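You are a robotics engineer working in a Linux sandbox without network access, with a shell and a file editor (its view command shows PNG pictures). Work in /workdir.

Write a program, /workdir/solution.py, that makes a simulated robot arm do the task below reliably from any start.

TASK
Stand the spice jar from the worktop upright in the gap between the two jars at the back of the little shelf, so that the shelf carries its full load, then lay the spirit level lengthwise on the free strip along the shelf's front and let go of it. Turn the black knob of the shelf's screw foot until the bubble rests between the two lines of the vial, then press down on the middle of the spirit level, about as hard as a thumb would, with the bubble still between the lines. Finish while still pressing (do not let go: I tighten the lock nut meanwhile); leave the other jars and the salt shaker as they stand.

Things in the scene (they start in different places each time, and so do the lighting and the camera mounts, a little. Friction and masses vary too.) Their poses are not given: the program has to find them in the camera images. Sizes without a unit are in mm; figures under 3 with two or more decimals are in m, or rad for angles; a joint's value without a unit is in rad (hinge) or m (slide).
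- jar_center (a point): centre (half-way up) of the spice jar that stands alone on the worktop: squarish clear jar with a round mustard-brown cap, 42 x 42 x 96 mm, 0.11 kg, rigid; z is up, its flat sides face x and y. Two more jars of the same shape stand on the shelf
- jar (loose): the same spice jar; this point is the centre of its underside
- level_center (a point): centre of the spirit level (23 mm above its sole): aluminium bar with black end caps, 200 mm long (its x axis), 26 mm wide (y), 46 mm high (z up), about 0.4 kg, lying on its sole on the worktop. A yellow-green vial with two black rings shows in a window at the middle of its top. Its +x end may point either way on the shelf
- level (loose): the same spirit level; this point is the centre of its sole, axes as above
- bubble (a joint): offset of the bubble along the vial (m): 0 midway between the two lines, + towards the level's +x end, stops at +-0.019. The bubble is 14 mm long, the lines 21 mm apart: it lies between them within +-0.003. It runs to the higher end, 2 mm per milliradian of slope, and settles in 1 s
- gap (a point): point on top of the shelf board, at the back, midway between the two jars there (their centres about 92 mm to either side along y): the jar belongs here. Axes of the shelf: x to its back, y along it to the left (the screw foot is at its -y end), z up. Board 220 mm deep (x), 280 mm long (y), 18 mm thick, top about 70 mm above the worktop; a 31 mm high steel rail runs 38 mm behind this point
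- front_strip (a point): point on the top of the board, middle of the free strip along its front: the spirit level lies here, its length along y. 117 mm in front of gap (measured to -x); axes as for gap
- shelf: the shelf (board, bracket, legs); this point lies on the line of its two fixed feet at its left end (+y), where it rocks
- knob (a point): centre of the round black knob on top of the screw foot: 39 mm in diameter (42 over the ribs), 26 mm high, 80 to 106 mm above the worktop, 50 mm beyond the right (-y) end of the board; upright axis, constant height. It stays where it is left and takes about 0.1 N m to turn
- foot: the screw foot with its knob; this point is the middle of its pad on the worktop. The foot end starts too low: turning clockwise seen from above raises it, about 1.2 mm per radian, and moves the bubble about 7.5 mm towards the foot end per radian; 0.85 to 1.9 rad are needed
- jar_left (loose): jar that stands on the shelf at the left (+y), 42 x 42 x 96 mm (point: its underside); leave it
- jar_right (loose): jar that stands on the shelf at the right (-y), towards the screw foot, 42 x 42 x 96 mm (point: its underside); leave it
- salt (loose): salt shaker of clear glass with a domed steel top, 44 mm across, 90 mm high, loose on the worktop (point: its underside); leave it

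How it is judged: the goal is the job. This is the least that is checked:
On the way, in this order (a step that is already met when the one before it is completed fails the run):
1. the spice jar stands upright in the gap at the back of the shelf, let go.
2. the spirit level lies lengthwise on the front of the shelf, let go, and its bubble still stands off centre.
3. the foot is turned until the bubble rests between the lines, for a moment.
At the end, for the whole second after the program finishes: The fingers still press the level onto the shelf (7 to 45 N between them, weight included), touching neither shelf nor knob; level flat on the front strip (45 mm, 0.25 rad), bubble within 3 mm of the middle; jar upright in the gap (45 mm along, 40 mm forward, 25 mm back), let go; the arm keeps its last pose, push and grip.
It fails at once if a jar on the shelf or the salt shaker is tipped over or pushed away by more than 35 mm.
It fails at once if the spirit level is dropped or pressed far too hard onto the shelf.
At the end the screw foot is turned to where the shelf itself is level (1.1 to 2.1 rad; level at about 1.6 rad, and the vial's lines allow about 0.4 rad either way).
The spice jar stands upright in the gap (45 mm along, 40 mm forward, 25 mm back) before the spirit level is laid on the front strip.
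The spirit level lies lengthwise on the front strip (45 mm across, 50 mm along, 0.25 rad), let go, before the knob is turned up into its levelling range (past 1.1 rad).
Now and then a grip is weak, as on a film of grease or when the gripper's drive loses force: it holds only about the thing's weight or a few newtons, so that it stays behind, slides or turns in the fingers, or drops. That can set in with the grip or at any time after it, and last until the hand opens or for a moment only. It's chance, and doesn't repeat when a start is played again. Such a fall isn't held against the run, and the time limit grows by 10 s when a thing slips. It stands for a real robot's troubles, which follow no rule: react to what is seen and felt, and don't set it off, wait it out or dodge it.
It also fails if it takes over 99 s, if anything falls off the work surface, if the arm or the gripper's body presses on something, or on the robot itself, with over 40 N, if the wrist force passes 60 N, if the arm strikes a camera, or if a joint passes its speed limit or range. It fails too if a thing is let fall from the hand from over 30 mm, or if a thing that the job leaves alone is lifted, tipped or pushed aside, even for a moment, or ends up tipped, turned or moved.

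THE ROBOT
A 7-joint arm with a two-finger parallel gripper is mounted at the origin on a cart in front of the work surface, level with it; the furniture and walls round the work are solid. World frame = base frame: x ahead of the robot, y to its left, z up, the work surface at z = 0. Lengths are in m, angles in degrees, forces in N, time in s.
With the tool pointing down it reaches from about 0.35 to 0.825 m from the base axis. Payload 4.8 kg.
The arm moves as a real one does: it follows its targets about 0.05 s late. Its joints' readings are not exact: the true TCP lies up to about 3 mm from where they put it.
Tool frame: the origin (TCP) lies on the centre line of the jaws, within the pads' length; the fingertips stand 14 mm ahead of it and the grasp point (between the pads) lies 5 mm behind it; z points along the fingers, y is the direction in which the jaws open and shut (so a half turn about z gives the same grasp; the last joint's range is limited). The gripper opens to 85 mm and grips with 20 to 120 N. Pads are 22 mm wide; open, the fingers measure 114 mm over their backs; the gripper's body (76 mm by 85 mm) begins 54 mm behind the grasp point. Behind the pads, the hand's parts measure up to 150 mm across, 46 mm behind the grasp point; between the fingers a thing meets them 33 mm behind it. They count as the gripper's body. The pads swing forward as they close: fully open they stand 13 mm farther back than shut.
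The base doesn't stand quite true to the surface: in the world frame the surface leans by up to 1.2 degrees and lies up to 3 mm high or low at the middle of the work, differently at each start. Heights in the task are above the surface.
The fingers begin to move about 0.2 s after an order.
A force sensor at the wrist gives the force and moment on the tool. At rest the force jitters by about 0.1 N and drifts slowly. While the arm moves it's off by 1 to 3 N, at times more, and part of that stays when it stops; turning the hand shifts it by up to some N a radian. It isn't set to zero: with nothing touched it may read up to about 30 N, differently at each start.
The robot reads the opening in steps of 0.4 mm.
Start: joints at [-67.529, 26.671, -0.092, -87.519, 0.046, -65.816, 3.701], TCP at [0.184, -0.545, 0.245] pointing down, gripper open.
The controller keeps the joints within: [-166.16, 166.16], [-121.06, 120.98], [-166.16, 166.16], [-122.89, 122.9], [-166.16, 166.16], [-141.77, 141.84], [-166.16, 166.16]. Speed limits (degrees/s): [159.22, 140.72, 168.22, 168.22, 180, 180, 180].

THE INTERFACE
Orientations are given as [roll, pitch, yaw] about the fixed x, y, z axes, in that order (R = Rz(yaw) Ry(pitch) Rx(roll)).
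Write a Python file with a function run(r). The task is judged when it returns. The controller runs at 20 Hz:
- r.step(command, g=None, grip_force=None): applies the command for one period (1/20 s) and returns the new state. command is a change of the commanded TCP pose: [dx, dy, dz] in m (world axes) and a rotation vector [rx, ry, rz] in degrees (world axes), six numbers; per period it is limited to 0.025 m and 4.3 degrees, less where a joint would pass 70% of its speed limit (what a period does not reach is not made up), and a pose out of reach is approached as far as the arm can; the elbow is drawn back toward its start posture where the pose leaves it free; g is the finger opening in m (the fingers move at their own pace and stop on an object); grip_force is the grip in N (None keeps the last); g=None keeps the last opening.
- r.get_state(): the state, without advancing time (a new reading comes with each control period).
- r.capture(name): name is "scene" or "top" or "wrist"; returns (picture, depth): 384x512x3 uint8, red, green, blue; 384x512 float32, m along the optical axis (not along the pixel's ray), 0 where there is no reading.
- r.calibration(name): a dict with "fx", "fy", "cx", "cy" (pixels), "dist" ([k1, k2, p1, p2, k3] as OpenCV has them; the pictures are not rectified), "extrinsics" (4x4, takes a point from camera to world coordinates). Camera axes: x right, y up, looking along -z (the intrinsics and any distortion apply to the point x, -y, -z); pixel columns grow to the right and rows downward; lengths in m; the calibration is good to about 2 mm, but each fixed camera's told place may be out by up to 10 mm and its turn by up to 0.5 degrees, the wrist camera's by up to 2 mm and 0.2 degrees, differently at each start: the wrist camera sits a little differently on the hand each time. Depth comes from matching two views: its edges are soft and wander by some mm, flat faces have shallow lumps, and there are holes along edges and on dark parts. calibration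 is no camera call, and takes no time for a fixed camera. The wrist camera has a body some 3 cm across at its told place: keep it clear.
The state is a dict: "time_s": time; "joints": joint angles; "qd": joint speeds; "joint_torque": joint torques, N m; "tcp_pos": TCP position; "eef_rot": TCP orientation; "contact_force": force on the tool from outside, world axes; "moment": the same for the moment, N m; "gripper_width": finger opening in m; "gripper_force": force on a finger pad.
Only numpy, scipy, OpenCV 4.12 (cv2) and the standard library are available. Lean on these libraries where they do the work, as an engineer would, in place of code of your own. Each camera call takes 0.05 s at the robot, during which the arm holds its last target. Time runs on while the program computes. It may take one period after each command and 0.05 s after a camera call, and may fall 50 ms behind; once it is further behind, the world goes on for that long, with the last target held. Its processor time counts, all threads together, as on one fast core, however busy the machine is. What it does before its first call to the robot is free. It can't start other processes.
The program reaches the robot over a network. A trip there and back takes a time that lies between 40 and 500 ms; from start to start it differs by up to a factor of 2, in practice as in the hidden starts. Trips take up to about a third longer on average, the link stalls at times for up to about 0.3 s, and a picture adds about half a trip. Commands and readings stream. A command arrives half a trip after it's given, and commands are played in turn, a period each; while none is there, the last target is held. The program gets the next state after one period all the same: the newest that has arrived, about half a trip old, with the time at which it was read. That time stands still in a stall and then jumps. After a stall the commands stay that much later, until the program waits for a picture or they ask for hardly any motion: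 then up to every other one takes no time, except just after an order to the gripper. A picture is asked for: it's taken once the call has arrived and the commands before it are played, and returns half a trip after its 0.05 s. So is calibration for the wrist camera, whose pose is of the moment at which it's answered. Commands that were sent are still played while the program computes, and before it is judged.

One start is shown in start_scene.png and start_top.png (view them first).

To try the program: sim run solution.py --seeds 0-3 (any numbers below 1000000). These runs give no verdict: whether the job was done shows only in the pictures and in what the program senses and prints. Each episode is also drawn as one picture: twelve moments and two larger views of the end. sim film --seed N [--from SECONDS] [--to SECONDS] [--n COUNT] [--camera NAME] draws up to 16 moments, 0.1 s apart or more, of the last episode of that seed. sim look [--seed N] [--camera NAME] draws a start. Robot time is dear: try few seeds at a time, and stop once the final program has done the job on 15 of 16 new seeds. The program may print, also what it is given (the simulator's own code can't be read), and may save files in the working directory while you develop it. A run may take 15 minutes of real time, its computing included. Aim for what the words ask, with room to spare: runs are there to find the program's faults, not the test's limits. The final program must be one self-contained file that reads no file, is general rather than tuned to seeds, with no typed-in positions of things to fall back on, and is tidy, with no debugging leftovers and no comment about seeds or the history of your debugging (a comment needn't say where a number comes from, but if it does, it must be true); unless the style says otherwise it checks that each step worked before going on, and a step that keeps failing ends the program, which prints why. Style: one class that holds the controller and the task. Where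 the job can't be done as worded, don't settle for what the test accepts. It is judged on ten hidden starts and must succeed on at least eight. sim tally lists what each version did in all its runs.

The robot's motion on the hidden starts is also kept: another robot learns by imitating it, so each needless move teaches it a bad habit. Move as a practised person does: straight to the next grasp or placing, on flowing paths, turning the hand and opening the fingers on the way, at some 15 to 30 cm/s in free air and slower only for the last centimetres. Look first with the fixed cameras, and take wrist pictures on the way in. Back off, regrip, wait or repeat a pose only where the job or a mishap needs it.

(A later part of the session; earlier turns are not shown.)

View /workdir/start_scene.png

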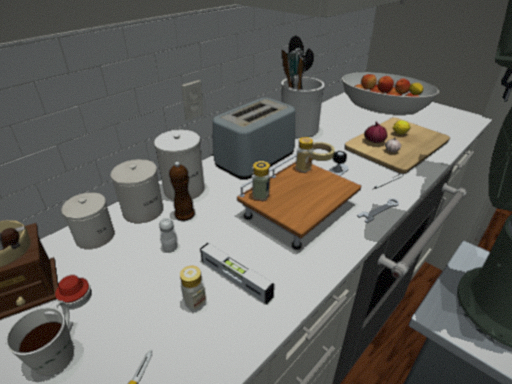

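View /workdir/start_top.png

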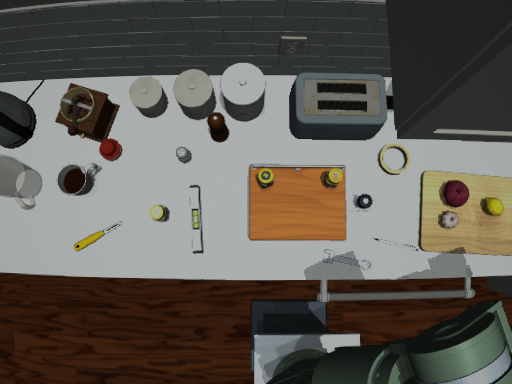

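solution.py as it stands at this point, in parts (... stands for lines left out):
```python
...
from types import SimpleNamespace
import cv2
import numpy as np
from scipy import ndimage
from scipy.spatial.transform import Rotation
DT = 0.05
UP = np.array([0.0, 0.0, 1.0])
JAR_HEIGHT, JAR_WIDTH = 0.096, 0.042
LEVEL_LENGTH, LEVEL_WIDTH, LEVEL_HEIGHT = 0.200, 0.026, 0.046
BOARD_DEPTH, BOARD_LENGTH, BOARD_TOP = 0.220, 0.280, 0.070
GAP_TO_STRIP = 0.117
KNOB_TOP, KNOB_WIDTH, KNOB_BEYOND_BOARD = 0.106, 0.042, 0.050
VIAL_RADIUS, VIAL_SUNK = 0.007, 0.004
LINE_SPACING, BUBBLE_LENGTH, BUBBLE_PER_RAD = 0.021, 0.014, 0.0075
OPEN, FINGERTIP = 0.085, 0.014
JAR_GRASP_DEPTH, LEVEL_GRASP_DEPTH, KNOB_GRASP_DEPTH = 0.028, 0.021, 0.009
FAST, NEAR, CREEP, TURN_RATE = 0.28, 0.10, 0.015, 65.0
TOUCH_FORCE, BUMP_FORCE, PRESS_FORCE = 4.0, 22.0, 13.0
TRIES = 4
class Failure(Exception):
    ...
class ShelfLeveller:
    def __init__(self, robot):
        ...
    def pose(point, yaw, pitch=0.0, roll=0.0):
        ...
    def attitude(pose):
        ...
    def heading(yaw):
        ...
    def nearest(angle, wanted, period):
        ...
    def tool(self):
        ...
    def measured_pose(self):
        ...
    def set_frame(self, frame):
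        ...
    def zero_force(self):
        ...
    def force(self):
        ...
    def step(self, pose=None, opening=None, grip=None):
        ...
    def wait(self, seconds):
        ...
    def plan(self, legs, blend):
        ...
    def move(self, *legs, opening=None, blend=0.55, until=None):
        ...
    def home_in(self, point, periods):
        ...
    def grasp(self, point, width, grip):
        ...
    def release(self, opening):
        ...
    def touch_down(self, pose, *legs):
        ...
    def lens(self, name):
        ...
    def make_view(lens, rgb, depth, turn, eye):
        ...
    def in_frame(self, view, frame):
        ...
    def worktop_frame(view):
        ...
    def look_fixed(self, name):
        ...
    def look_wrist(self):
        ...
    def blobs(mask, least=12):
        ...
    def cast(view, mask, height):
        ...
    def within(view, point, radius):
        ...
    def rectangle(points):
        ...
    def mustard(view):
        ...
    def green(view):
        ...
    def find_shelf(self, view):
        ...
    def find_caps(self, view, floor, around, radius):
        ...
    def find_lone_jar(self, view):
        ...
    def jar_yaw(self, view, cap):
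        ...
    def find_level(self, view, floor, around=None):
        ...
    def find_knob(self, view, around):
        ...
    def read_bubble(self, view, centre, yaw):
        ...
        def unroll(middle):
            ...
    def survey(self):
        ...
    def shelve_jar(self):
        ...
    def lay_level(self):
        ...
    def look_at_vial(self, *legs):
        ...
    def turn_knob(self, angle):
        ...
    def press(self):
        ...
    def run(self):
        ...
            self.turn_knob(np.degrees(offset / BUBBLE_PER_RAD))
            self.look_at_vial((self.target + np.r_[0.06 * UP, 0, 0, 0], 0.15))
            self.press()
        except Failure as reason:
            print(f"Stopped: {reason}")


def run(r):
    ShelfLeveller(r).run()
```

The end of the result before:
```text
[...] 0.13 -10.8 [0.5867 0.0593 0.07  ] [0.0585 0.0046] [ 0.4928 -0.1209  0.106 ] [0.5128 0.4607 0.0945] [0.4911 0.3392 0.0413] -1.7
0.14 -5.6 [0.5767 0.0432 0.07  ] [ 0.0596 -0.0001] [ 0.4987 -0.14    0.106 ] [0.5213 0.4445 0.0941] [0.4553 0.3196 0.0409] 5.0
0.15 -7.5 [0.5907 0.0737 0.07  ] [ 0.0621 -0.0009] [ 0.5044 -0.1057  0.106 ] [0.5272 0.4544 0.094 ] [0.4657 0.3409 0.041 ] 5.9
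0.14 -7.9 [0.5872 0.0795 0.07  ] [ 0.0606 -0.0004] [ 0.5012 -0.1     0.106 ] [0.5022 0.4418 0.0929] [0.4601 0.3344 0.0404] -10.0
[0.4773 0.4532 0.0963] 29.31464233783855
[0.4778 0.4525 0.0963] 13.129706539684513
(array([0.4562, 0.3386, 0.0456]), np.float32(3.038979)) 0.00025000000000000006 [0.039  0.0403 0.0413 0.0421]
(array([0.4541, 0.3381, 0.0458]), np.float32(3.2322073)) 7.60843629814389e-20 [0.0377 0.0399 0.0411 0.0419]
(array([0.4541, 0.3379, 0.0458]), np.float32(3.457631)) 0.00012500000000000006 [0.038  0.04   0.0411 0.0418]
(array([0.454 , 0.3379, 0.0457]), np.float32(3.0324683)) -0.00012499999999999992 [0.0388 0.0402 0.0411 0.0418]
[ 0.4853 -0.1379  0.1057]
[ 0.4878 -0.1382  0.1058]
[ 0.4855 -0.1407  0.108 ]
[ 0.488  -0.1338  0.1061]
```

```bash
cd /workdir; mkdir -p rec; cat > mkdev.sh <<'E'
#!/bin/bash
# dev.py = solution.py + a recorder
sed 's/^def run(r):/def _run(r):/' solution.py > dev.py
cat >> dev.py <<'P'


import pickle, os, traceback
class Rec:
    def __init__(s,r): s.r=r; s.log=[]; s.shots=[]; s.cal={}; s.s0=r.get_state(); s.c=None
    def get_state(s): return s.r.get_state()
    def calibration(s,n): s.cal[n]=s.r.calibration(n); return s.cal[n]
    def step(s,c,g=None,f=None):
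        st=s.r.step(c,g,f); s.log.append((np.array(c),g,f,st)); return st
    def capture(s,n):
        x=s.r.capture(n); s.shots.append((n,x,s.r.get_state(),s.c.frame,len(s.log))); return x
def run(r):
    np.set_printoptions(precision=4,suppress=True,linewidth=200)
    q=Rec(r); c=ShelfLeveller(q); q.c=c
    if 'inject' in globals(): inject(c)
    try: c.run()
    except Exception: print(traceback.format_exc())
    k=len(os.listdir('/workdir/rec')); print('rec',k,'t',c.state['time_s'])
    pickle.dump(dict(log=q.log,shots=q.shots,cal=q.cal,s0=q.s0),open('/workdir/rec/%d.pkl'%k,'wb'))
P
[ -n "$1" ] && cat $1 >> dev.py
true
E
chmod +x mkdev.sh; ./mkdev.sh; sim run dev.py --seeds 0-0
cat > show.py <<'E'
import pickle,sys,cv2,numpy as np
d=pickle.load(open(f'rec/{sys.argv[1]}.pkl','rb'))
ims=[]
for n,(im,dep),s,*_ in d['shots']:
    im=im[...,::-1].copy();cv2.putText(im,'%d %.1f'%(len(ims),s['time_s']),(5,20),0,.7,(0,0,255),2);ims.append(im)
while len(ims)%4:ims.append(ims[0]*0)
cv2.imwrite('pics/s.png',np.vstack([np.hstack(ims[i:i+4]) for i in range(0,len(ims),4)]))
E
cat > tr.py <<'E'
import pickle,sys,numpy as np
np.set_printoptions(precision=1,suppress=True,linewidth=200,floatmode='fixed')
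d=pickle.load(open(f'rec/{sys.argv[1]}.pkl','rb'));a,b=map(float,sys.argv[2:4]);k=int(sys.argv[4]) if len(sys.argv)>4 else 1
p=d['s0']['tcp_pos'].copy();f0=None
for i,(c,g,f,s) in enumerate(d['log']):
    p=p+c[:3]
    if a<=s['time_s']<=b:
        if f0 is None:f0=s['contact_force'];m0=s['moment']
        if i%k==0 or g is not None:print('%.2f'%s['time_s'],p*1e3,(s['tcp_pos']-p)*1e3,'F',s['contact_force']-f0,'Mz%.2f'%(s['moment']-m0)[2],'yaw%.1f w%.1f gf%.0f'%(s['eef_rot'][2],s['gripper_width']*1e3,s['gripper_force']),'' if g is None else g)
E
python3 show.py 0
```

View /workdir/pics/s.png

```text
seed 0: ran (26.28 s, 0.05 s of it while the program computed)
  peaks (forces smoothed over 0.04 s; joint_speed as a share of its limit): {'wrist_N': 53.57, 'joint_speed': 0.48}
  printed:
    jar [0.4755 0.454  0.0963] 10.747265914850402 shift [-0.0115  0.0003  0.    ] gap [0.5793 0.0388 0.07  ] -11.931755065917969
    floor 0.07040036
    released at 0.00477761764159898 [ 0.0025 -0.0555  1.2657]
    caps [array([0.5756, 0.0358, 0.1625]), array([0.6057, 0.1273, 0.16  ]), array([ 0.5711, -0.0467,  0.1594])]
    level [0.4549 0.3366 0.0457] 2.8088608 predicted [0.4511 0.3377 0.0413] 3.7222605
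    floor 0.06849598
    released at 0.0030558318158990343 [ 0.48   -0.891   4.2943]
    bubble 21.2083 0.007874999999999998 [0.4604 0.0627 0.1149] 78.09897
    knob [ 0.4869 -0.1375  0.1075] predicted [ 0.4767 -0.1366  0.106 ]
    Stopped: the hand bumped into something
    rec 0 t 24.8667
seed 0 drawn, picture: /workdir/pics/film_10_0.png
1 run
```

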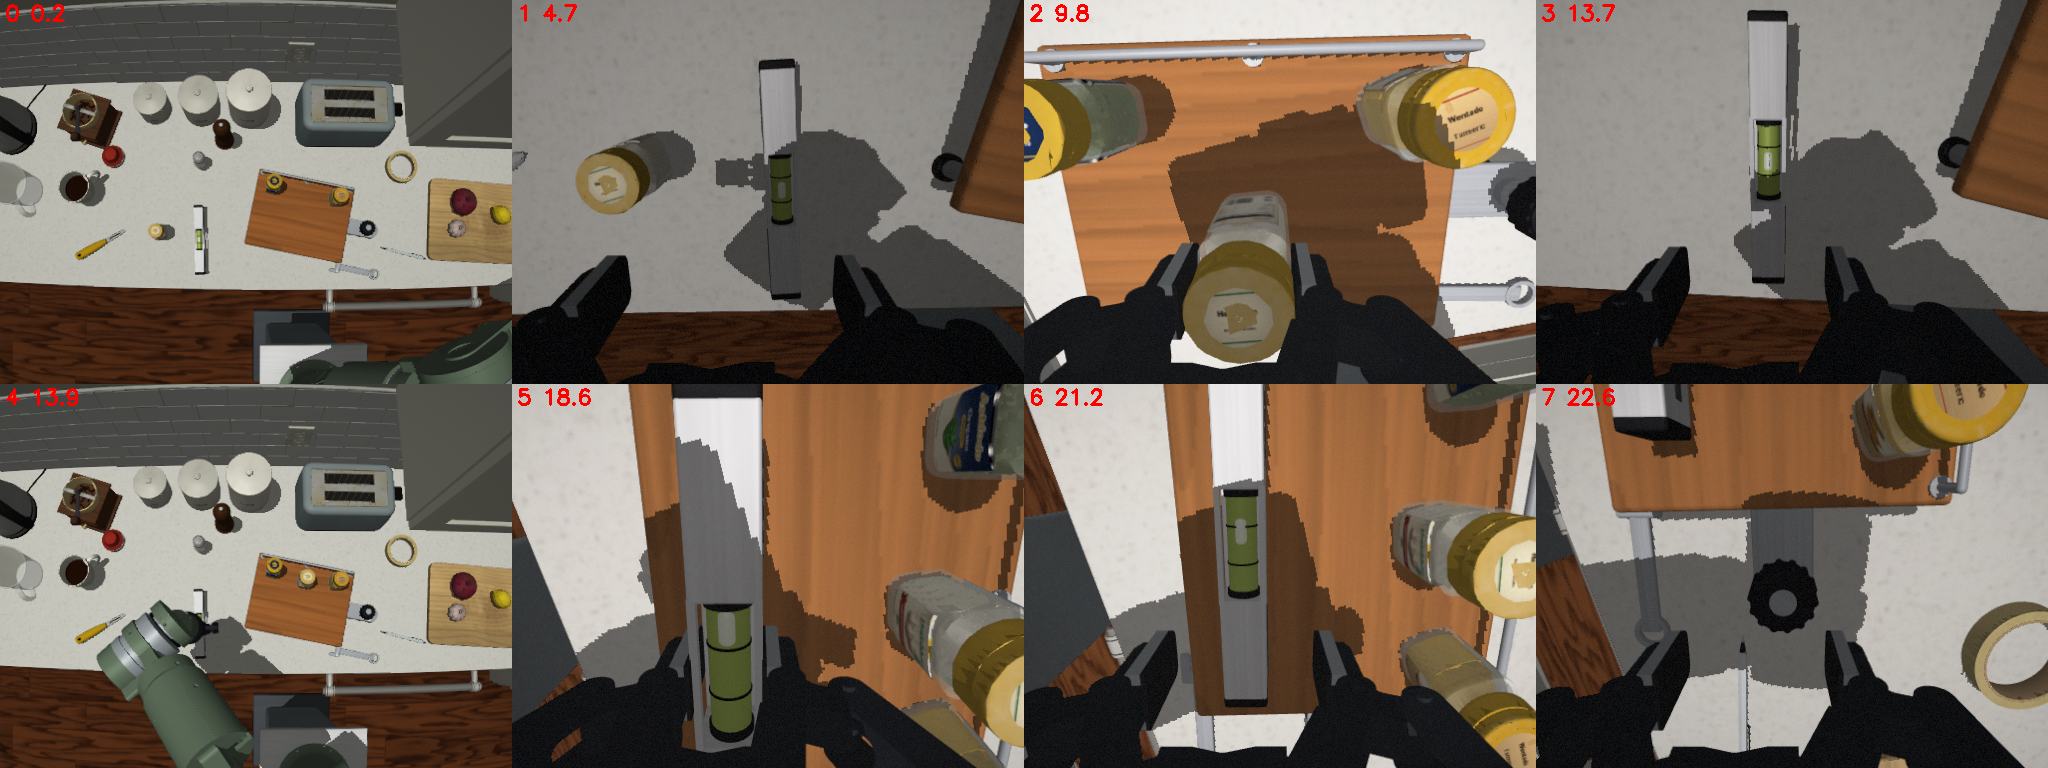

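```bash
cd /workdir; python3 tr.py 0 5.3 7.6 2; echo; python3 tr.py 0 10.2 12; echo; python3 tr.py 0 14.5 16.4 2; echo;python3 tr.py 0 18.7 20.4; echo; python3 tr.py 0 22.7 26
```

```text
5.33 [470.5 428.8 156.7] [ -5.6 -23.8  11.9] F [0.0 0.0 0.0] Mz0.00 yaw4.8 w85.5 gf0 0.07
5.43 [473.4 441.6 147.5] [ -5.6 -19.4   9.6] F [-0.7  1.0  0.4] Mz-0.01 yaw7.0 w85.5 gf0 
5.53 [475.0 449.1 138.0] [ -4.5 -11.9   7.8] F [-0.1  0.7  1.8] Mz-0.01 yaw8.8 w85.5 gf0 
5.63 [475.6 451.9 128.1] [-2.8 -4.1  7.4] F [-1.5  1.6  0.5] Mz-0.01 yaw10.1 w76.6 gf0 
5.74 [475.7 452.4 118.2] [-3.0  1.7  8.2] F [-0.7  0.4  1.2] Mz-0.02 yaw10.8 w69.9 gf0 
5.84 [475.7 452.5 108.2] [ 0.7  2.3 13.1] F [-0.1 -0.1  0.2] Mz-0.01 yaw10.8 w69.9 gf0 
5.93 [475.6 452.7  98.2] [ 4.6  2.3 18.2] F [1.0 1.0 2.2] Mz-0.01 yaw10.7 w69.9 gf0 
6.03 [475.6 452.8  89.1] [ 5.4  1.8 18.1] F [-0.1  0.6  1.4] Mz-0.01 yaw10.8 w69.9 gf0 
6.13 [475.6 452.9  82.3] [ 3.2  0.3 12.4] F [-1.5  0.3  0.7] Mz-0.01 yaw10.9 w69.9 gf0 
6.23 [475.6 453.0  78.7] [ 0.6 -0.8  4.7] F [-1.8 -0.1  0.5] Mz-0.02 yaw10.8 w69.9 gf0 
6.33 [475.6 453.0  77.6] [-0.6 -1.6 -0.8] F [-1.3  0.1  1.0] Mz-0.02 yaw10.8 w69.9 gf0 
6.43 [475.6 453.0  77.5] [-1.4 -2.1 -2.4] F [-0.9  0.4  0.5] Mz-0.03 yaw10.8 w69.9 gf0 
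6.48 [475.6 453.0  77.5] [-1.8 -2.4 -2.5] F [-0.9  0.4  0.5] Mz-0.02 yaw10.8 w69.9 gf0 0.0
6.53 [476.0 453.4  78.0] [-2.6 -3.2 -3.0] F [-1.0  0.1  0.7] Mz-0.02 yaw10.8 w69.9 gf0 
6.63 [476.9 454.6  79.0] [-4.2 -4.8 -3.9] F [-1.0  0.4  0.3] Mz-0.01 yaw10.8 w69.9 gf0 
6.73 [477.9 455.7  79.8] [-2.8 -3.1 -2.3] F [-1.1 -0.1  0.5] Mz-0.00 yaw10.8 w67.7 gf0 
6.84 [478.0 455.8  79.8] [0.5 0.4 2.0] F [-0.0  0.2  1.3] Mz0.00 yaw10.8 w52.2 gf0 
6.93 [478.0 455.8  79.8] [1.9 1.4 3.5] F [-0.1  0.8  2.3] Mz-0.02 yaw10.8 w41.1 gf30 
7.03 [478.0 455.8  79.8] [1.5 0.5 2.8] F [ 1.6 -2.2 12.1] Mz0.03 yaw10.7 w40.7 gf29 
7.13 [478.0 455.7  80.3] [1.8 0.0 2.0] F [-0.1 -1.7 17.1] Mz0.08 yaw10.7 w40.7 gf29 
7.23 [477.7 455.3  83.2] [ 1.9  0.3 -0.9] F [ 1.1 -0.0  9.4] Mz0.02 yaw10.7 w40.7 gf29 
7.33 [477.1 453.5  90.8] [ 1.0  1.6 -8.3] F [ 0.0  0.5 -0.8] Mz-0.01 yaw10.7 w40.7 gf30 
7.43 [476.3 447.3 103.3] [ -0.9   5.3 -19.7] F [-1.0  1.4 -1.9] Mz-0.01 yaw10.8 w40.7 gf30 
7.53 [475.4 434.7 119.0] [ -0.9  15.0 -26.3] F [-0.6  1.4 -2.6] Mz-0.01 yaw10.9 w40.7 gf30 

10.24 [568.3  38.7 168.8] [-15.3   4.2  11.8] F [0.0 0.0 0.0] Mz0.00 yaw-11.9 w40.7 gf30 
10.29 [573.2  37.7 166.4] [-13.1   3.4  11.2] F [ 2.4 -2.4 -0.3] Mz0.00 yaw-11.9 w40.7 gf30 
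10.34 [576.7  37.0 163.8] [-9.6  2.4  9.9] F [ 2.6 -2.5 -2.0] Mz-0.00 yaw-12.0 w40.7 gf30 
10.39 [578.6  36.7 161.0] [-5.6  1.2  8.3] F [ 3.3 -1.4 -1.5] Mz0.01 yaw-12.0 w40.7 gf30 
10.44 [579.4  36.5 158.1] [-2.2  0.1  6.6] F [ 3.0 -0.3 -1.2] Mz0.01 yaw-12.0 w40.7 gf30 
10.49 [579.6  36.5 155.2] [-0.7 -0.8  5.1] F [ 4.1 -2.7 -1.3] Mz-0.00 yaw-12.0 w40.7 gf30 
10.55 [579.6  36.6 152.3] [-1.4 -1.4  3.5] F [ 1.6 -2.3 -1.8] Mz0.01 yaw-12.0 w40.7 gf30 
10.59 [579.6  36.6 149.8] [ 0.0 -1.2  4.5] F [ 2.2 -1.7 -1.5] Mz-0.00 yaw-12.0 w40.7 gf30 
10.64 [579.6  36.7 147.7] [ 2.6 -0.9  6.0] F [ 3.5 -3.2 -1.2] Mz-0.00 yaw-12.0 w40.7 gf30 
10.69 [579.6  36.7 146.1] [ 3.8 -0.6  6.9] F [ 3.7 -2.1 -0.3] Mz0.00 yaw-12.0 w40.7 gf30 
10.74 [579.6  36.7 145.1] [ 3.6 -0.5  6.6] F [ 3.0 -2.4 -0.8] Mz0.00 yaw-12.0 w40.7 gf30 
10.79 [579.6  36.7 144.6] [ 2.7 -0.3  5.7] F [ 1.3 -2.7 -1.0] Mz0.02 yaw-11.9 w40.7 gf30 
10.85 [579.6  36.7 144.3] [ 1.6 -0.0  4.6] F [ 2.0 -2.2 -1.8] Mz0.01 yaw-11.9 w40.7 gf30 
10.89 [579.6  36.7 144.2] [1.2 0.2 4.1] F [ 2.6 -2.0 -1.3] Mz0.01 yaw-11.8 w40.7 gf30 
10.94 [579.6  36.7 144.2] [1.0 0.5 3.7] F [ 2.6 -2.0 -1.5] Mz-0.00 yaw-11.8 w40.7 gf30 
10.99 [579.6  36.7 144.2] [1.0 0.6 3.3] F [ 2.5 -1.7 -1.4] Mz-0.00 yaw-11.8 w40.7 gf30 
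11.04 [579.6  36.7 143.4] [1.1 0.5 3.7] F [ 2.1 -1.5  4.3] Mz0.00 yaw-11.7 w40.7 gf31 
11.09 [579.6  36.7 143.4] [1.1 0.2 3.4] F [ 0.5 -1.9 18.3] Mz0.04 yaw-11.7 w40.7 gf31 0.06
11.14 [579.6  36.7 143.4] [ 1.2 -0.0  3.3] F [-1.2  0.4 27.6] Mz0.10 yaw-11.8 w40.7 gf32 
11.20 [579.6  36.7 143.4] [ 1.4 -0.2  3.2] F [-3.2  0.3 30.1] Mz0.12 yaw-11.8 w40.7 gf32 
11.24 [579.6  36.7 143.4] [ 1.5 -0.2  3.2] F [-3.7  0.0 32.6] Mz0.12 yaw-11.8 w40.7 gf32 
11.29 [579.6  36.7 143.4] [ 1.5 -0.2  3.2] F [-4.1 -0.2 33.7] Mz0.11 yaw-11.8 w40.7 gf33 
11.34 [579.6  36.7 143.4] [ 1.6 -0.2  2.9] F [ 1.6 -1.6 -0.7] Mz0.01 yaw-11.8 w43.3 gf0 
11.39 [579.6  36.7 143.4] [ 1.6 -0.1  2.5] F [ 2.3 -1.8  0.0] Mz0.01 yaw-11.8 w50.3 gf0 
11.44 [579.6  36.7 143.5] [ 1.0 -0.0  2.0] F [ 2.4 -2.1 -0.6] Mz0.00 yaw-11.8 w57.7 gf0 
11.49 [579.6  36.7 144.0] [ 0.6 -0.1  1.1] F [ 2.3 -1.5 -0.6] Mz0.02 yaw-11.8 w59.9 gf0 
11.54 [579.6  36.7 145.4] [ 0.4 -0.1 -0.5] F [ 2.5 -1.9 -0.1] Mz0.01 yaw-11.8 w59.9 gf0 
11.59 [579.6  36.7 148.0] [ 0.4 -0.2 -3.2] F [ 2.4 -1.5  0.5] Mz0.00 yaw-11.9 w59.9 gf0 
11.64 [579.6  36.6 152.2] [ 0.4 -0.2 -7.4] F [ 2.4 -1.8  0.7] Mz0.01 yaw-11.9 w59.9 gf0 
11.69 [579.6  36.5 158.0] [  0.4  -0.2 -13.3] F [ 3.2 -1.9  0.6] Mz-0.00 yaw-11.9 w59.9 gf0 
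11.74 [579.6  36.4 165.4] [ -1.7  -0.4 -20.2] F [ 3.7 -3.5 -0.0] Mz0.00 yaw-11.9 w59.9 gf0 
11.79 [579.6  36.3 174.0] [ -5.2  -0.9 -26.9] F [ 1.4 -2.4 -0.6] Mz-0.01 yaw-11.9 w59.9 gf0 
11.84 [579.4  36.6 183.1] [ -7.4  -1.5 -31.5] F [ 1.2 -2.7 -0.8] Mz-0.01 yaw-11.9 w59.9 gf0 
11.89 [578.9  37.6 192.1] [ -7.0  -2.7 -32.5] F [ 2.3 -3.7 -1.8] Mz-0.00 yaw-11.9 w59.9 gf0 
11.94 [577.6  40.0 200.2] [ -4.6  -5.0 -30.4] F [ 4.3 -2.7 -0.6] Mz0.00 yaw-11.9 w59.9 gf0 
11.99 [575.5  44.2 206.8] [ -1.2  -8.7 -26.0] F [ 2.8 -1.7  0.0] Mz-0.01 yaw-11.9 w59.9 gf0 

14.54 [452.6 335.2  96.7] [-8.6  1.1 19.5] F [0.0 0.0 0.0] Mz0.00 yaw3.5 w59.9 gf0 
14.64 [454.5 335.4  83.7] [-7.9 -0.6 12.0] F [-0.4 -0.2 -0.6] Mz-0.00 yaw3.3 w59.9 gf0 
14.74 [455.0 335.6  72.9] [-5.8 -1.7  7.6] F [-0.9 -0.4 -0.6] Mz0.00 yaw3.1 w59.9 gf0 
14.84 [455.0 335.7  62.9] [-2.5 -1.3  8.8] F [-1.2  0.7 -1.2] Mz-0.00 yaw3.0 w59.9 gf0 
14.94 [455.0 335.9  52.9] [ 0.9  0.5 13.2] F [-1.3 -0.3  0.1] Mz0.01 yaw2.8 w59.9 gf0 
15.05 [455.0 336.0  43.8] [ 4.2  1.9 15.4] F [-1.1 -0.3  1.2] Mz0.00 yaw2.7 w59.9 gf0 
15.14 [455.0 336.1  37.0] [ 5.6  2.1 14.0] F [-1.6  1.0  0.3] Mz0.01 yaw2.7 w59.9 gf0 
15.24 [455.0 336.2  33.4] [4.3 0.2 7.2] F [ 0.3  1.3 -0.9] Mz0.01 yaw2.6 w59.9 gf0 
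15.34 [455.0 336.2  32.3] [ 1.5 -2.2  0.5] F [-1.2 -0.1 -1.3] Mz0.00 yaw2.6 w59.9 gf0 
15.44 [455.0 336.2  32.2] [ 0.2 -2.2 -1.8] F [-0.5  0.2 -0.1] Mz-0.01 yaw2.7 w59.9 gf0 
15.49 [455.0 336.2  32.2] [-0.1 -1.9 -1.7] F [-0.9  0.2  0.1] Mz-0.00 yaw2.7 w59.9 gf0 0.0
15.54 [455.0 336.6  32.6] [-0.4 -2.1 -2.0] F [-0.7  0.0 -0.0] Mz-0.01 yaw2.7 w59.9 gf0 
15.64 [455.2 337.2  33.2] [-1.0 -2.4 -2.5] F [-0.1 -0.1 -0.1] Mz-0.00 yaw2.8 w59.9 gf0 
15.74 [455.5 337.7  33.8] [-1.7 -2.3 -2.5] F [0.3 0.4 0.1] Mz0.01 yaw2.8 w57.7 gf0 
15.84 [455.8 337.9  34.0] [-1.9 -1.9 -1.8] F [-0.4  0.6 -0.2] Mz-0.01 yaw2.8 w42.9 gf0 
15.95 [455.8 337.9  34.0] [-2.3 -2.1 -1.0] F [0.4 3.6 0.8] Mz0.04 yaw2.8 w26.6 gf1 
16.04 [455.8 337.9  34.0] [-1.5 -1.6 -0.2] F [-0.3 -0.1 -4.0] Mz-0.00 yaw2.8 w25.5 gf49 
16.14 [455.8 337.9  34.1] [-0.4 -0.9  0.5] F [-0.2  0.5 -4.0] Mz-0.00 yaw2.8 w25.5 gf49 
16.24 [455.7 337.8  35.5] [ 0.1 -0.4 -0.5] F [-0.4  0.2 -3.9] Mz-0.01 yaw2.8 w25.5 gf49 
16.34 [455.6 337.4  40.6] [-0.1 -0.3 -5.3] F [-0.2  0.1 -4.0] Mz0.02 yaw2.8 w25.5 gf49 
16.40 [455.4 336.7  51.1] [ -0.5  -0.2 -15.2] F [-1.2 -0.1 -4.2] Mz0.00 yaw2.8 w25.5 gf49 

18.70 [465.1  61.1 132.9] [ 1.2 -0.8  2.7] F [0.0 0.0 0.0] Mz0.00 yaw78.0 w25.5 gf49 
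18.75 [465.1  61.1 132.1] [ 0.7 -0.7  2.6] F [-0.3 -0.2  0.6] Mz0.01 yaw78.1 w25.5 gf49 
18.81 [465.1  61.1 130.6] [ 0.1 -0.3  3.3] F [0.1 1.3 0.7] Mz0.00 yaw78.1 w25.5 gf49 
18.85 [465.1  61.1 128.4] [-0.2 -0.2  4.8] F [-0.7  0.7  0.3] Mz-0.00 yaw78.1 w25.5 gf49 
18.90 [465.1  61.2 125.8] [-0.1 -0.5  6.5] F [-0.2  0.2  0.5] Mz0.01 yaw78.1 w25.5 gf49 
18.95 [465.1  61.2 122.8] [ 0.4 -0.6  7.9] F [-0.2  0.6  0.3] Mz0.01 yaw78.1 w25.5 gf49 
19.00 [465.1  61.3 119.8] [ 1.0 -0.5  8.9] F [-0.6 -0.8  0.4] Mz0.00 yaw78.1 w25.5 gf49 
19.05 [465.1  61.3 116.8] [ 1.7 -0.3  9.2] F [-0.1 -0.2  0.9] Mz0.01 yaw78.1 w25.5 gf49 
19.10 [465.1  61.4 113.8] [ 1.6 -0.2  8.8] F [-0.3 -0.1  0.8] Mz-0.01 yaw78.1 w25.5 gf49 
19.15 [465.1  61.4 110.9] [ 0.9 -0.2  8.0] F [-0.7 -0.7  0.7] Mz0.01 yaw78.1 w25.5 gf49 
19.20 [465.0  61.5 108.0] [ 0.0 -0.4  7.2] F [-1.3  0.0  1.2] Mz0.01 yaw78.1 w25.5 gf49 
19.25 [465.0  61.5 105.5] [-0.4 -0.4  6.3] F [-1.9  0.1  0.4] Mz-0.00 yaw78.1 w25.5 gf49 
19.30 [465.0  61.5 103.4] [-0.6 -0.5  5.3] F [-1.3  0.2  0.3] Mz0.02 yaw78.1 w25.5 gf49 
19.35 [465.0  61.5 101.8] [-0.7 -0.6  4.1] F [-0.3 -0.4 -1.0] Mz0.02 yaw78.1 w25.5 gf49 
19.40 [465.0  61.6 100.8] [-0.7 -0.6  2.8] F [-0.3 -0.2 -0.9] Mz0.01 yaw78.1 w25.5 gf49 
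19.45 [465.0  61.6 100.3] [-0.8 -0.6  1.5] F [-0.7  0.7  0.2] Mz0.00 yaw78.1 w25.5 gf49 
19.51 [465.0  61.6 100.0] [-0.9 -0.6  0.3] F [ 0.0 -0.0  0.3] Mz-0.00 yaw78.1 w25.5 gf49 
19.55 [465.0  61.6  99.9] [-1.1 -0.6 -0.2] F [0.1 0.5 0.6] Mz0.02 yaw78.1 w25.5 gf49 
19.60 [465.0  61.6  99.8] [-1.2 -0.6 -0.4] F [1.9 2.4 7.4] Mz0.04 yaw78.1 w25.5 gf50 
19.65 [465.0  61.6  99.8] [-1.4 -0.6 -0.4] F [1.8 1.4 3.8] Mz0.14 yaw78.1 w25.5 gf50 0.06
19.70 [465.0  61.6  99.8] [-1.7 -0.7 -0.3] F [1.1 0.5 2.2] Mz0.11 yaw78.1 w25.5 gf50 
19.75 [465.0  61.6  99.8] [-2.1 -0.8 -0.2] F [0.3 0.3 1.7] Mz0.07 yaw78.1 w25.5 gf49 
19.80 [465.0  61.6  99.8] [-2.4 -0.9 -0.2] F [-0.1  0.5  0.9] Mz0.03 yaw78.1 w25.5 gf49 
19.85 [465.0  61.6  99.8] [-2.7 -1.0 -0.1] F [-0.5  0.0  0.1] Mz-0.00 yaw78.0 w25.5 gf49 
19.90 [465.0  61.6  99.8] [-3.0 -1.1 -0.0] F [-0.5  0.1  4.6] Mz-0.00 yaw78.0 w27.8 gf0 
19.95 [465.0  61.6  99.8] [-3.0 -1.1  0.0] F [-0.5 -0.2  4.6] Mz0.01 yaw78.1 w34.8 gf0 
20.00 [465.0  61.6  99.9] [-2.4 -1.0  0.1] F [-0.1  0.3  4.2] Mz0.00 yaw78.1 w42.2 gf0 
20.05 [465.0  61.6 100.3] [-1.5 -0.8 -0.0] F [-0.4 -0.2  3.9] Mz0.00 yaw78.1 w50.0 gf0 
20.10 [465.0  61.6 101.3] [-0.6 -0.6 -0.9] F [ 0.1 -0.3  4.2] Mz0.01 yaw78.1 w57.4 gf0 
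20.15 [465.0  61.5 103.3] [ 0.1 -0.4 -2.8] F [-0.1 -0.2  4.6] Mz-0.00 yaw78.1 w59.9 gf0 
20.20 [465.0  61.5 106.4] [ 0.6 -0.3 -5.6] F [0.2 0.0 4.3] Mz0.01 yaw78.1 w59.9 gf0 
20.25 [465.0  61.4 110.8] [ 0.0 -0.3 -9.5] F [-0.4  0.1  3.9] Mz-0.00 yaw78.1 w59.9 gf0 
20.31 [465.0  61.0 116.3] [ -1.5  -0.2 -13.8] F [-0.0  0.7  3.4] Mz0.01 yaw78.1 w59.9 gf0 
20.35 [464.8  60.1 122.6] [ -2.3   0.4 -18.4] F [-0.8  0.1  3.3] Mz0.02 yaw78.1 w59.9 gf0 
20.40 [464.5  58.3 129.4] [ -2.7   1.9 -21.3] F [-0.4  0.5  3.9] Mz0.00 yaw78.1 w59.9 gf0 

22.72 [ 477.4 -139.1  164.8] [-0.5 -0.8  1.4] F [0.0 0.0 0.0] Mz0.00 yaw78.0 w59.9 gf0 
22.77 [ 477.9 -139.1  162.9] [-0.9 -0.8  3.6] F [-0.1  0.0  0.2] Mz0.01 yaw78.0 w59.9 gf0 
22.82 [ 478.7 -139.1  159.9] [-1.7 -0.7  6.7] F [ 0.2  0.4 -0.4] Mz0.01 yaw78.0 w59.9 gf0 
22.87 [ 479.8 -139.2  155.7] [-2.7 -0.6 10.9] F [-0.0  0.7  0.0] Mz-0.00 yaw78.0 w59.9 gf0 
22.92 [ 481.1 -139.2  150.4] [-2.4 -0.4 15.6] F [-0.7  0.4  1.3] Mz0.03 yaw78.1 w59.9 gf0 
22.97 [ 482.6 -139.2  144.4] [-1.1 -0.5 20.1] F [-1.7  0.3  0.1] Mz0.01 yaw78.2 w59.9 gf0 
23.02 [ 483.9 -139.3  138.0] [ 0.4 -0.5 23.2] F [-1.6  1.2  0.8] Mz0.02 yaw78.2 w59.9 gf0 
23.07 [ 485.1 -139.3  131.7] [ 2.0 -0.6 24.3] F [-1.4  0.3  2.8] Mz0.02 yaw78.2 w59.9 gf0 
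23.12 [ 486.0 -139.2  125.6] [ 3.0 -0.8 23.2] F [-0.4  1.0  1.0] Mz0.02 yaw78.1 w59.9 gf0 
23.17 [ 486.6 -139.2  120.0] [ 2.7 -0.9 20.2] F [-1.4  0.8  0.5] Mz0.00 yaw78.1 w59.9 gf0 
23.22 [ 486.9 -139.2  114.8] [ 1.6 -0.7 16.1] F [-0.1 -0.1  0.2] Mz0.01 yaw78.1 w59.9 gf0 
23.27 [ 487.1 -139.1  110.3] [ 0.2 -0.5 11.7] F [-1.0 -0.5  0.3] Mz0.01 yaw78.1 w59.9 gf0 
23.32 [ 487.1 -139.0  106.5] [-1.1 -0.3  7.9] F [-0.3  0.1 -1.0] Mz0.01 yaw78.1 w59.9 gf0 
23.37 [ 487.1 -139.0  103.5] [-2.0 -0.2  4.8] F [ 0.4  0.9 -0.0] Mz0.00 yaw78.0 w59.9 gf0 
23.42 [ 487.1 -139.0  101.3] [-2.3 -0.2  2.6] F [-0.1  0.5 -0.3] Mz-0.00 yaw78.0 w59.9 gf0 
23.47 [ 487.1 -138.9   99.9] [-2.1 -0.2  1.2] F [-0.3 -0.8 -0.5] Mz0.01 yaw78.0 w59.9 gf0 
23.52 [ 487.1 -138.9   99.1] [-1.7 -0.2  0.5] F [-0.3  0.9 -0.5] Mz0.02 yaw78.0 w59.9 gf0 
23.57 [ 487.1 -138.9   98.8] [-0.9 -0.3  0.3] F [ 0.6 -0.0  0.0] Mz0.01 yaw78.0 w59.9 gf0 
23.62 [ 487.1 -138.9   98.7] [-0.5 -0.4  0.2] F [ 0.2 -0.1 -0.0] Mz0.03 yaw78.1 w59.9 gf0 
23.67 [ 487.1 -138.9   98.7] [-0.2 -0.4  0.2] F [-0.7 -0.1 -0.2] Mz0.01 yaw78.1 w59.9 gf0 
23.72 [ 487.1 -138.9   98.7] [-0.1 -0.4  0.2] F [-0.3 -0.1  0.2] Mz0.01 yaw78.1 w59.9 gf0 0.0
23.77 [ 487.1 -138.8   98.7] [-0.1 -0.5  0.2] F [-0.2 -0.2  0.1] Mz0.00 yaw78.1 w59.9 gf0 
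23.82 [ 487.1 -138.8   98.7] [-0.1 -0.6  0.3] F [-0.3 -0.2 -0.0] Mz0.02 yaw78.1 w59.9 gf0 
23.87 [ 487.1 -138.7   98.6] [-0.1 -0.7  0.3] F [-0.3 -0.1  0.0] Mz0.01 yaw78.1 w59.9 gf0 
23.92 [ 487.1 -138.6   98.6] [-0.1 -0.8  0.3] F [-0.2 -0.2  0.1] Mz0.01 yaw78.1 w59.9 gf0 
23.97 [ 487.1 -138.5   98.6] [-0.1 -0.9  0.4] F [-0.2 -0.1 -0.1] Mz0.01 yaw78.1 w57.7 gf0 
24.02 [ 487.2 -138.4   98.5] [-0.1 -1.0  0.4] F [-0.3 -0.1 -0.2] Mz0.02 yaw78.1 w50.7 gf0 
24.06 [ 487.2 -138.4   98.5] [-0.1 -1.0  0.4] F [-0.2 -0.2 -0.1] Mz0.02 yaw78.1 w44.4 gf0 
24.06 [ 487.2 -138.4   98.5] [-0.1 -1.0  0.4] F [-0.2 -0.2 -0.1] Mz0.02 yaw78.1 w44.4 gf0 
24.06 [ 487.2 -138.4   98.5] [-0.1 -1.0  0.4] F [-0.2 -0.2 -0.1] Mz0.02 yaw78.1 w44.4 gf0 
24.06 [ 487.2 -138.4   98.5] [-0.1 -1.0  0.4] F [-0.2 -0.2 -0.1] Mz0.02 yaw78.1 w44.4 gf0 
24.06 [ 487.2 -138.4   98.5] [-0.1 -1.0  0.4] F [-0.2 -0.2 -0.1] Mz0.02 yaw78.1 w44.4 gf0 
24.32 [ 487.2 -138.4   98.5] [ 1.0 -1.3  0.7] F [-0.4  1.9  9.4] Mz0.05 yaw78.1 w38.1 gf29 
24.37 [ 487.2 -138.4   98.5] [ 1.0 -1.3  0.8] F [-0.4  2.0  9.5] Mz0.04 yaw78.1 w38.1 gf29 
24.42 [ 487.2 -138.4   98.5] [ 1.0 -1.3  0.8] F [-0.4  1.9  9.5] Mz0.03 yaw78.1 w38.1 gf29 
24.48 [ 487.2 -138.4   98.5] [ 1.0 -1.3  0.8] F [-0.5  1.8  9.5] Mz0.03 yaw78.1 w38.1 gf29 
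24.52 [ 487.2 -138.4   98.5] [ 1.0 -1.3  0.7] F [-0.4  1.8  9.5] Mz0.04 yaw78.1 w38.1 gf29 
24.57 [ 487.2 -138.4   98.5] [ 1.0 -1.3  0.8] F [-0.4  1.8  9.4] Mz0.04 yaw78.1 w38.1 gf29 
24.62 [ 487.2 -138.4   98.5] [ 1.0 -1.3  0.7] F [-0.4  2.0  9.5] Mz0.04 yaw78.1 w38.1 gf29 
24.67 [ 487.2 -138.4   98.5] [ 1.0 -1.3  0.7] F [-0.6  1.9  9.5] Mz0.07 yaw78.1 w38.1 gf29 
24.72 [ 487.2 -138.4   98.5] [ 1.0 -1.1  0.7] F [-2.4 -5.3 11.0] Mz0.10 yaw77.7 w38.1 gf29 
24.77 [ 487.2 -138.4   98.5] [ 1.0 -1.1  0.7] F [-1.0 -8.9 10.7] Mz0.09 yaw77.0 w38.1 gf29 
24.82 [ 487.2 -138.4   98.5] [ 0.8 -1.0  0.8] F [ 9.6 -8.8 -1.0] Mz0.05 yaw75.8 w38.1 gf30 
24.87 [ 487.2 -138.4   98.5] [ 0.5 -1.0  1.1] F [ 21.1 -11.6 -20.7] Mz-0.01 yaw74.0 w37.7 gf32
```

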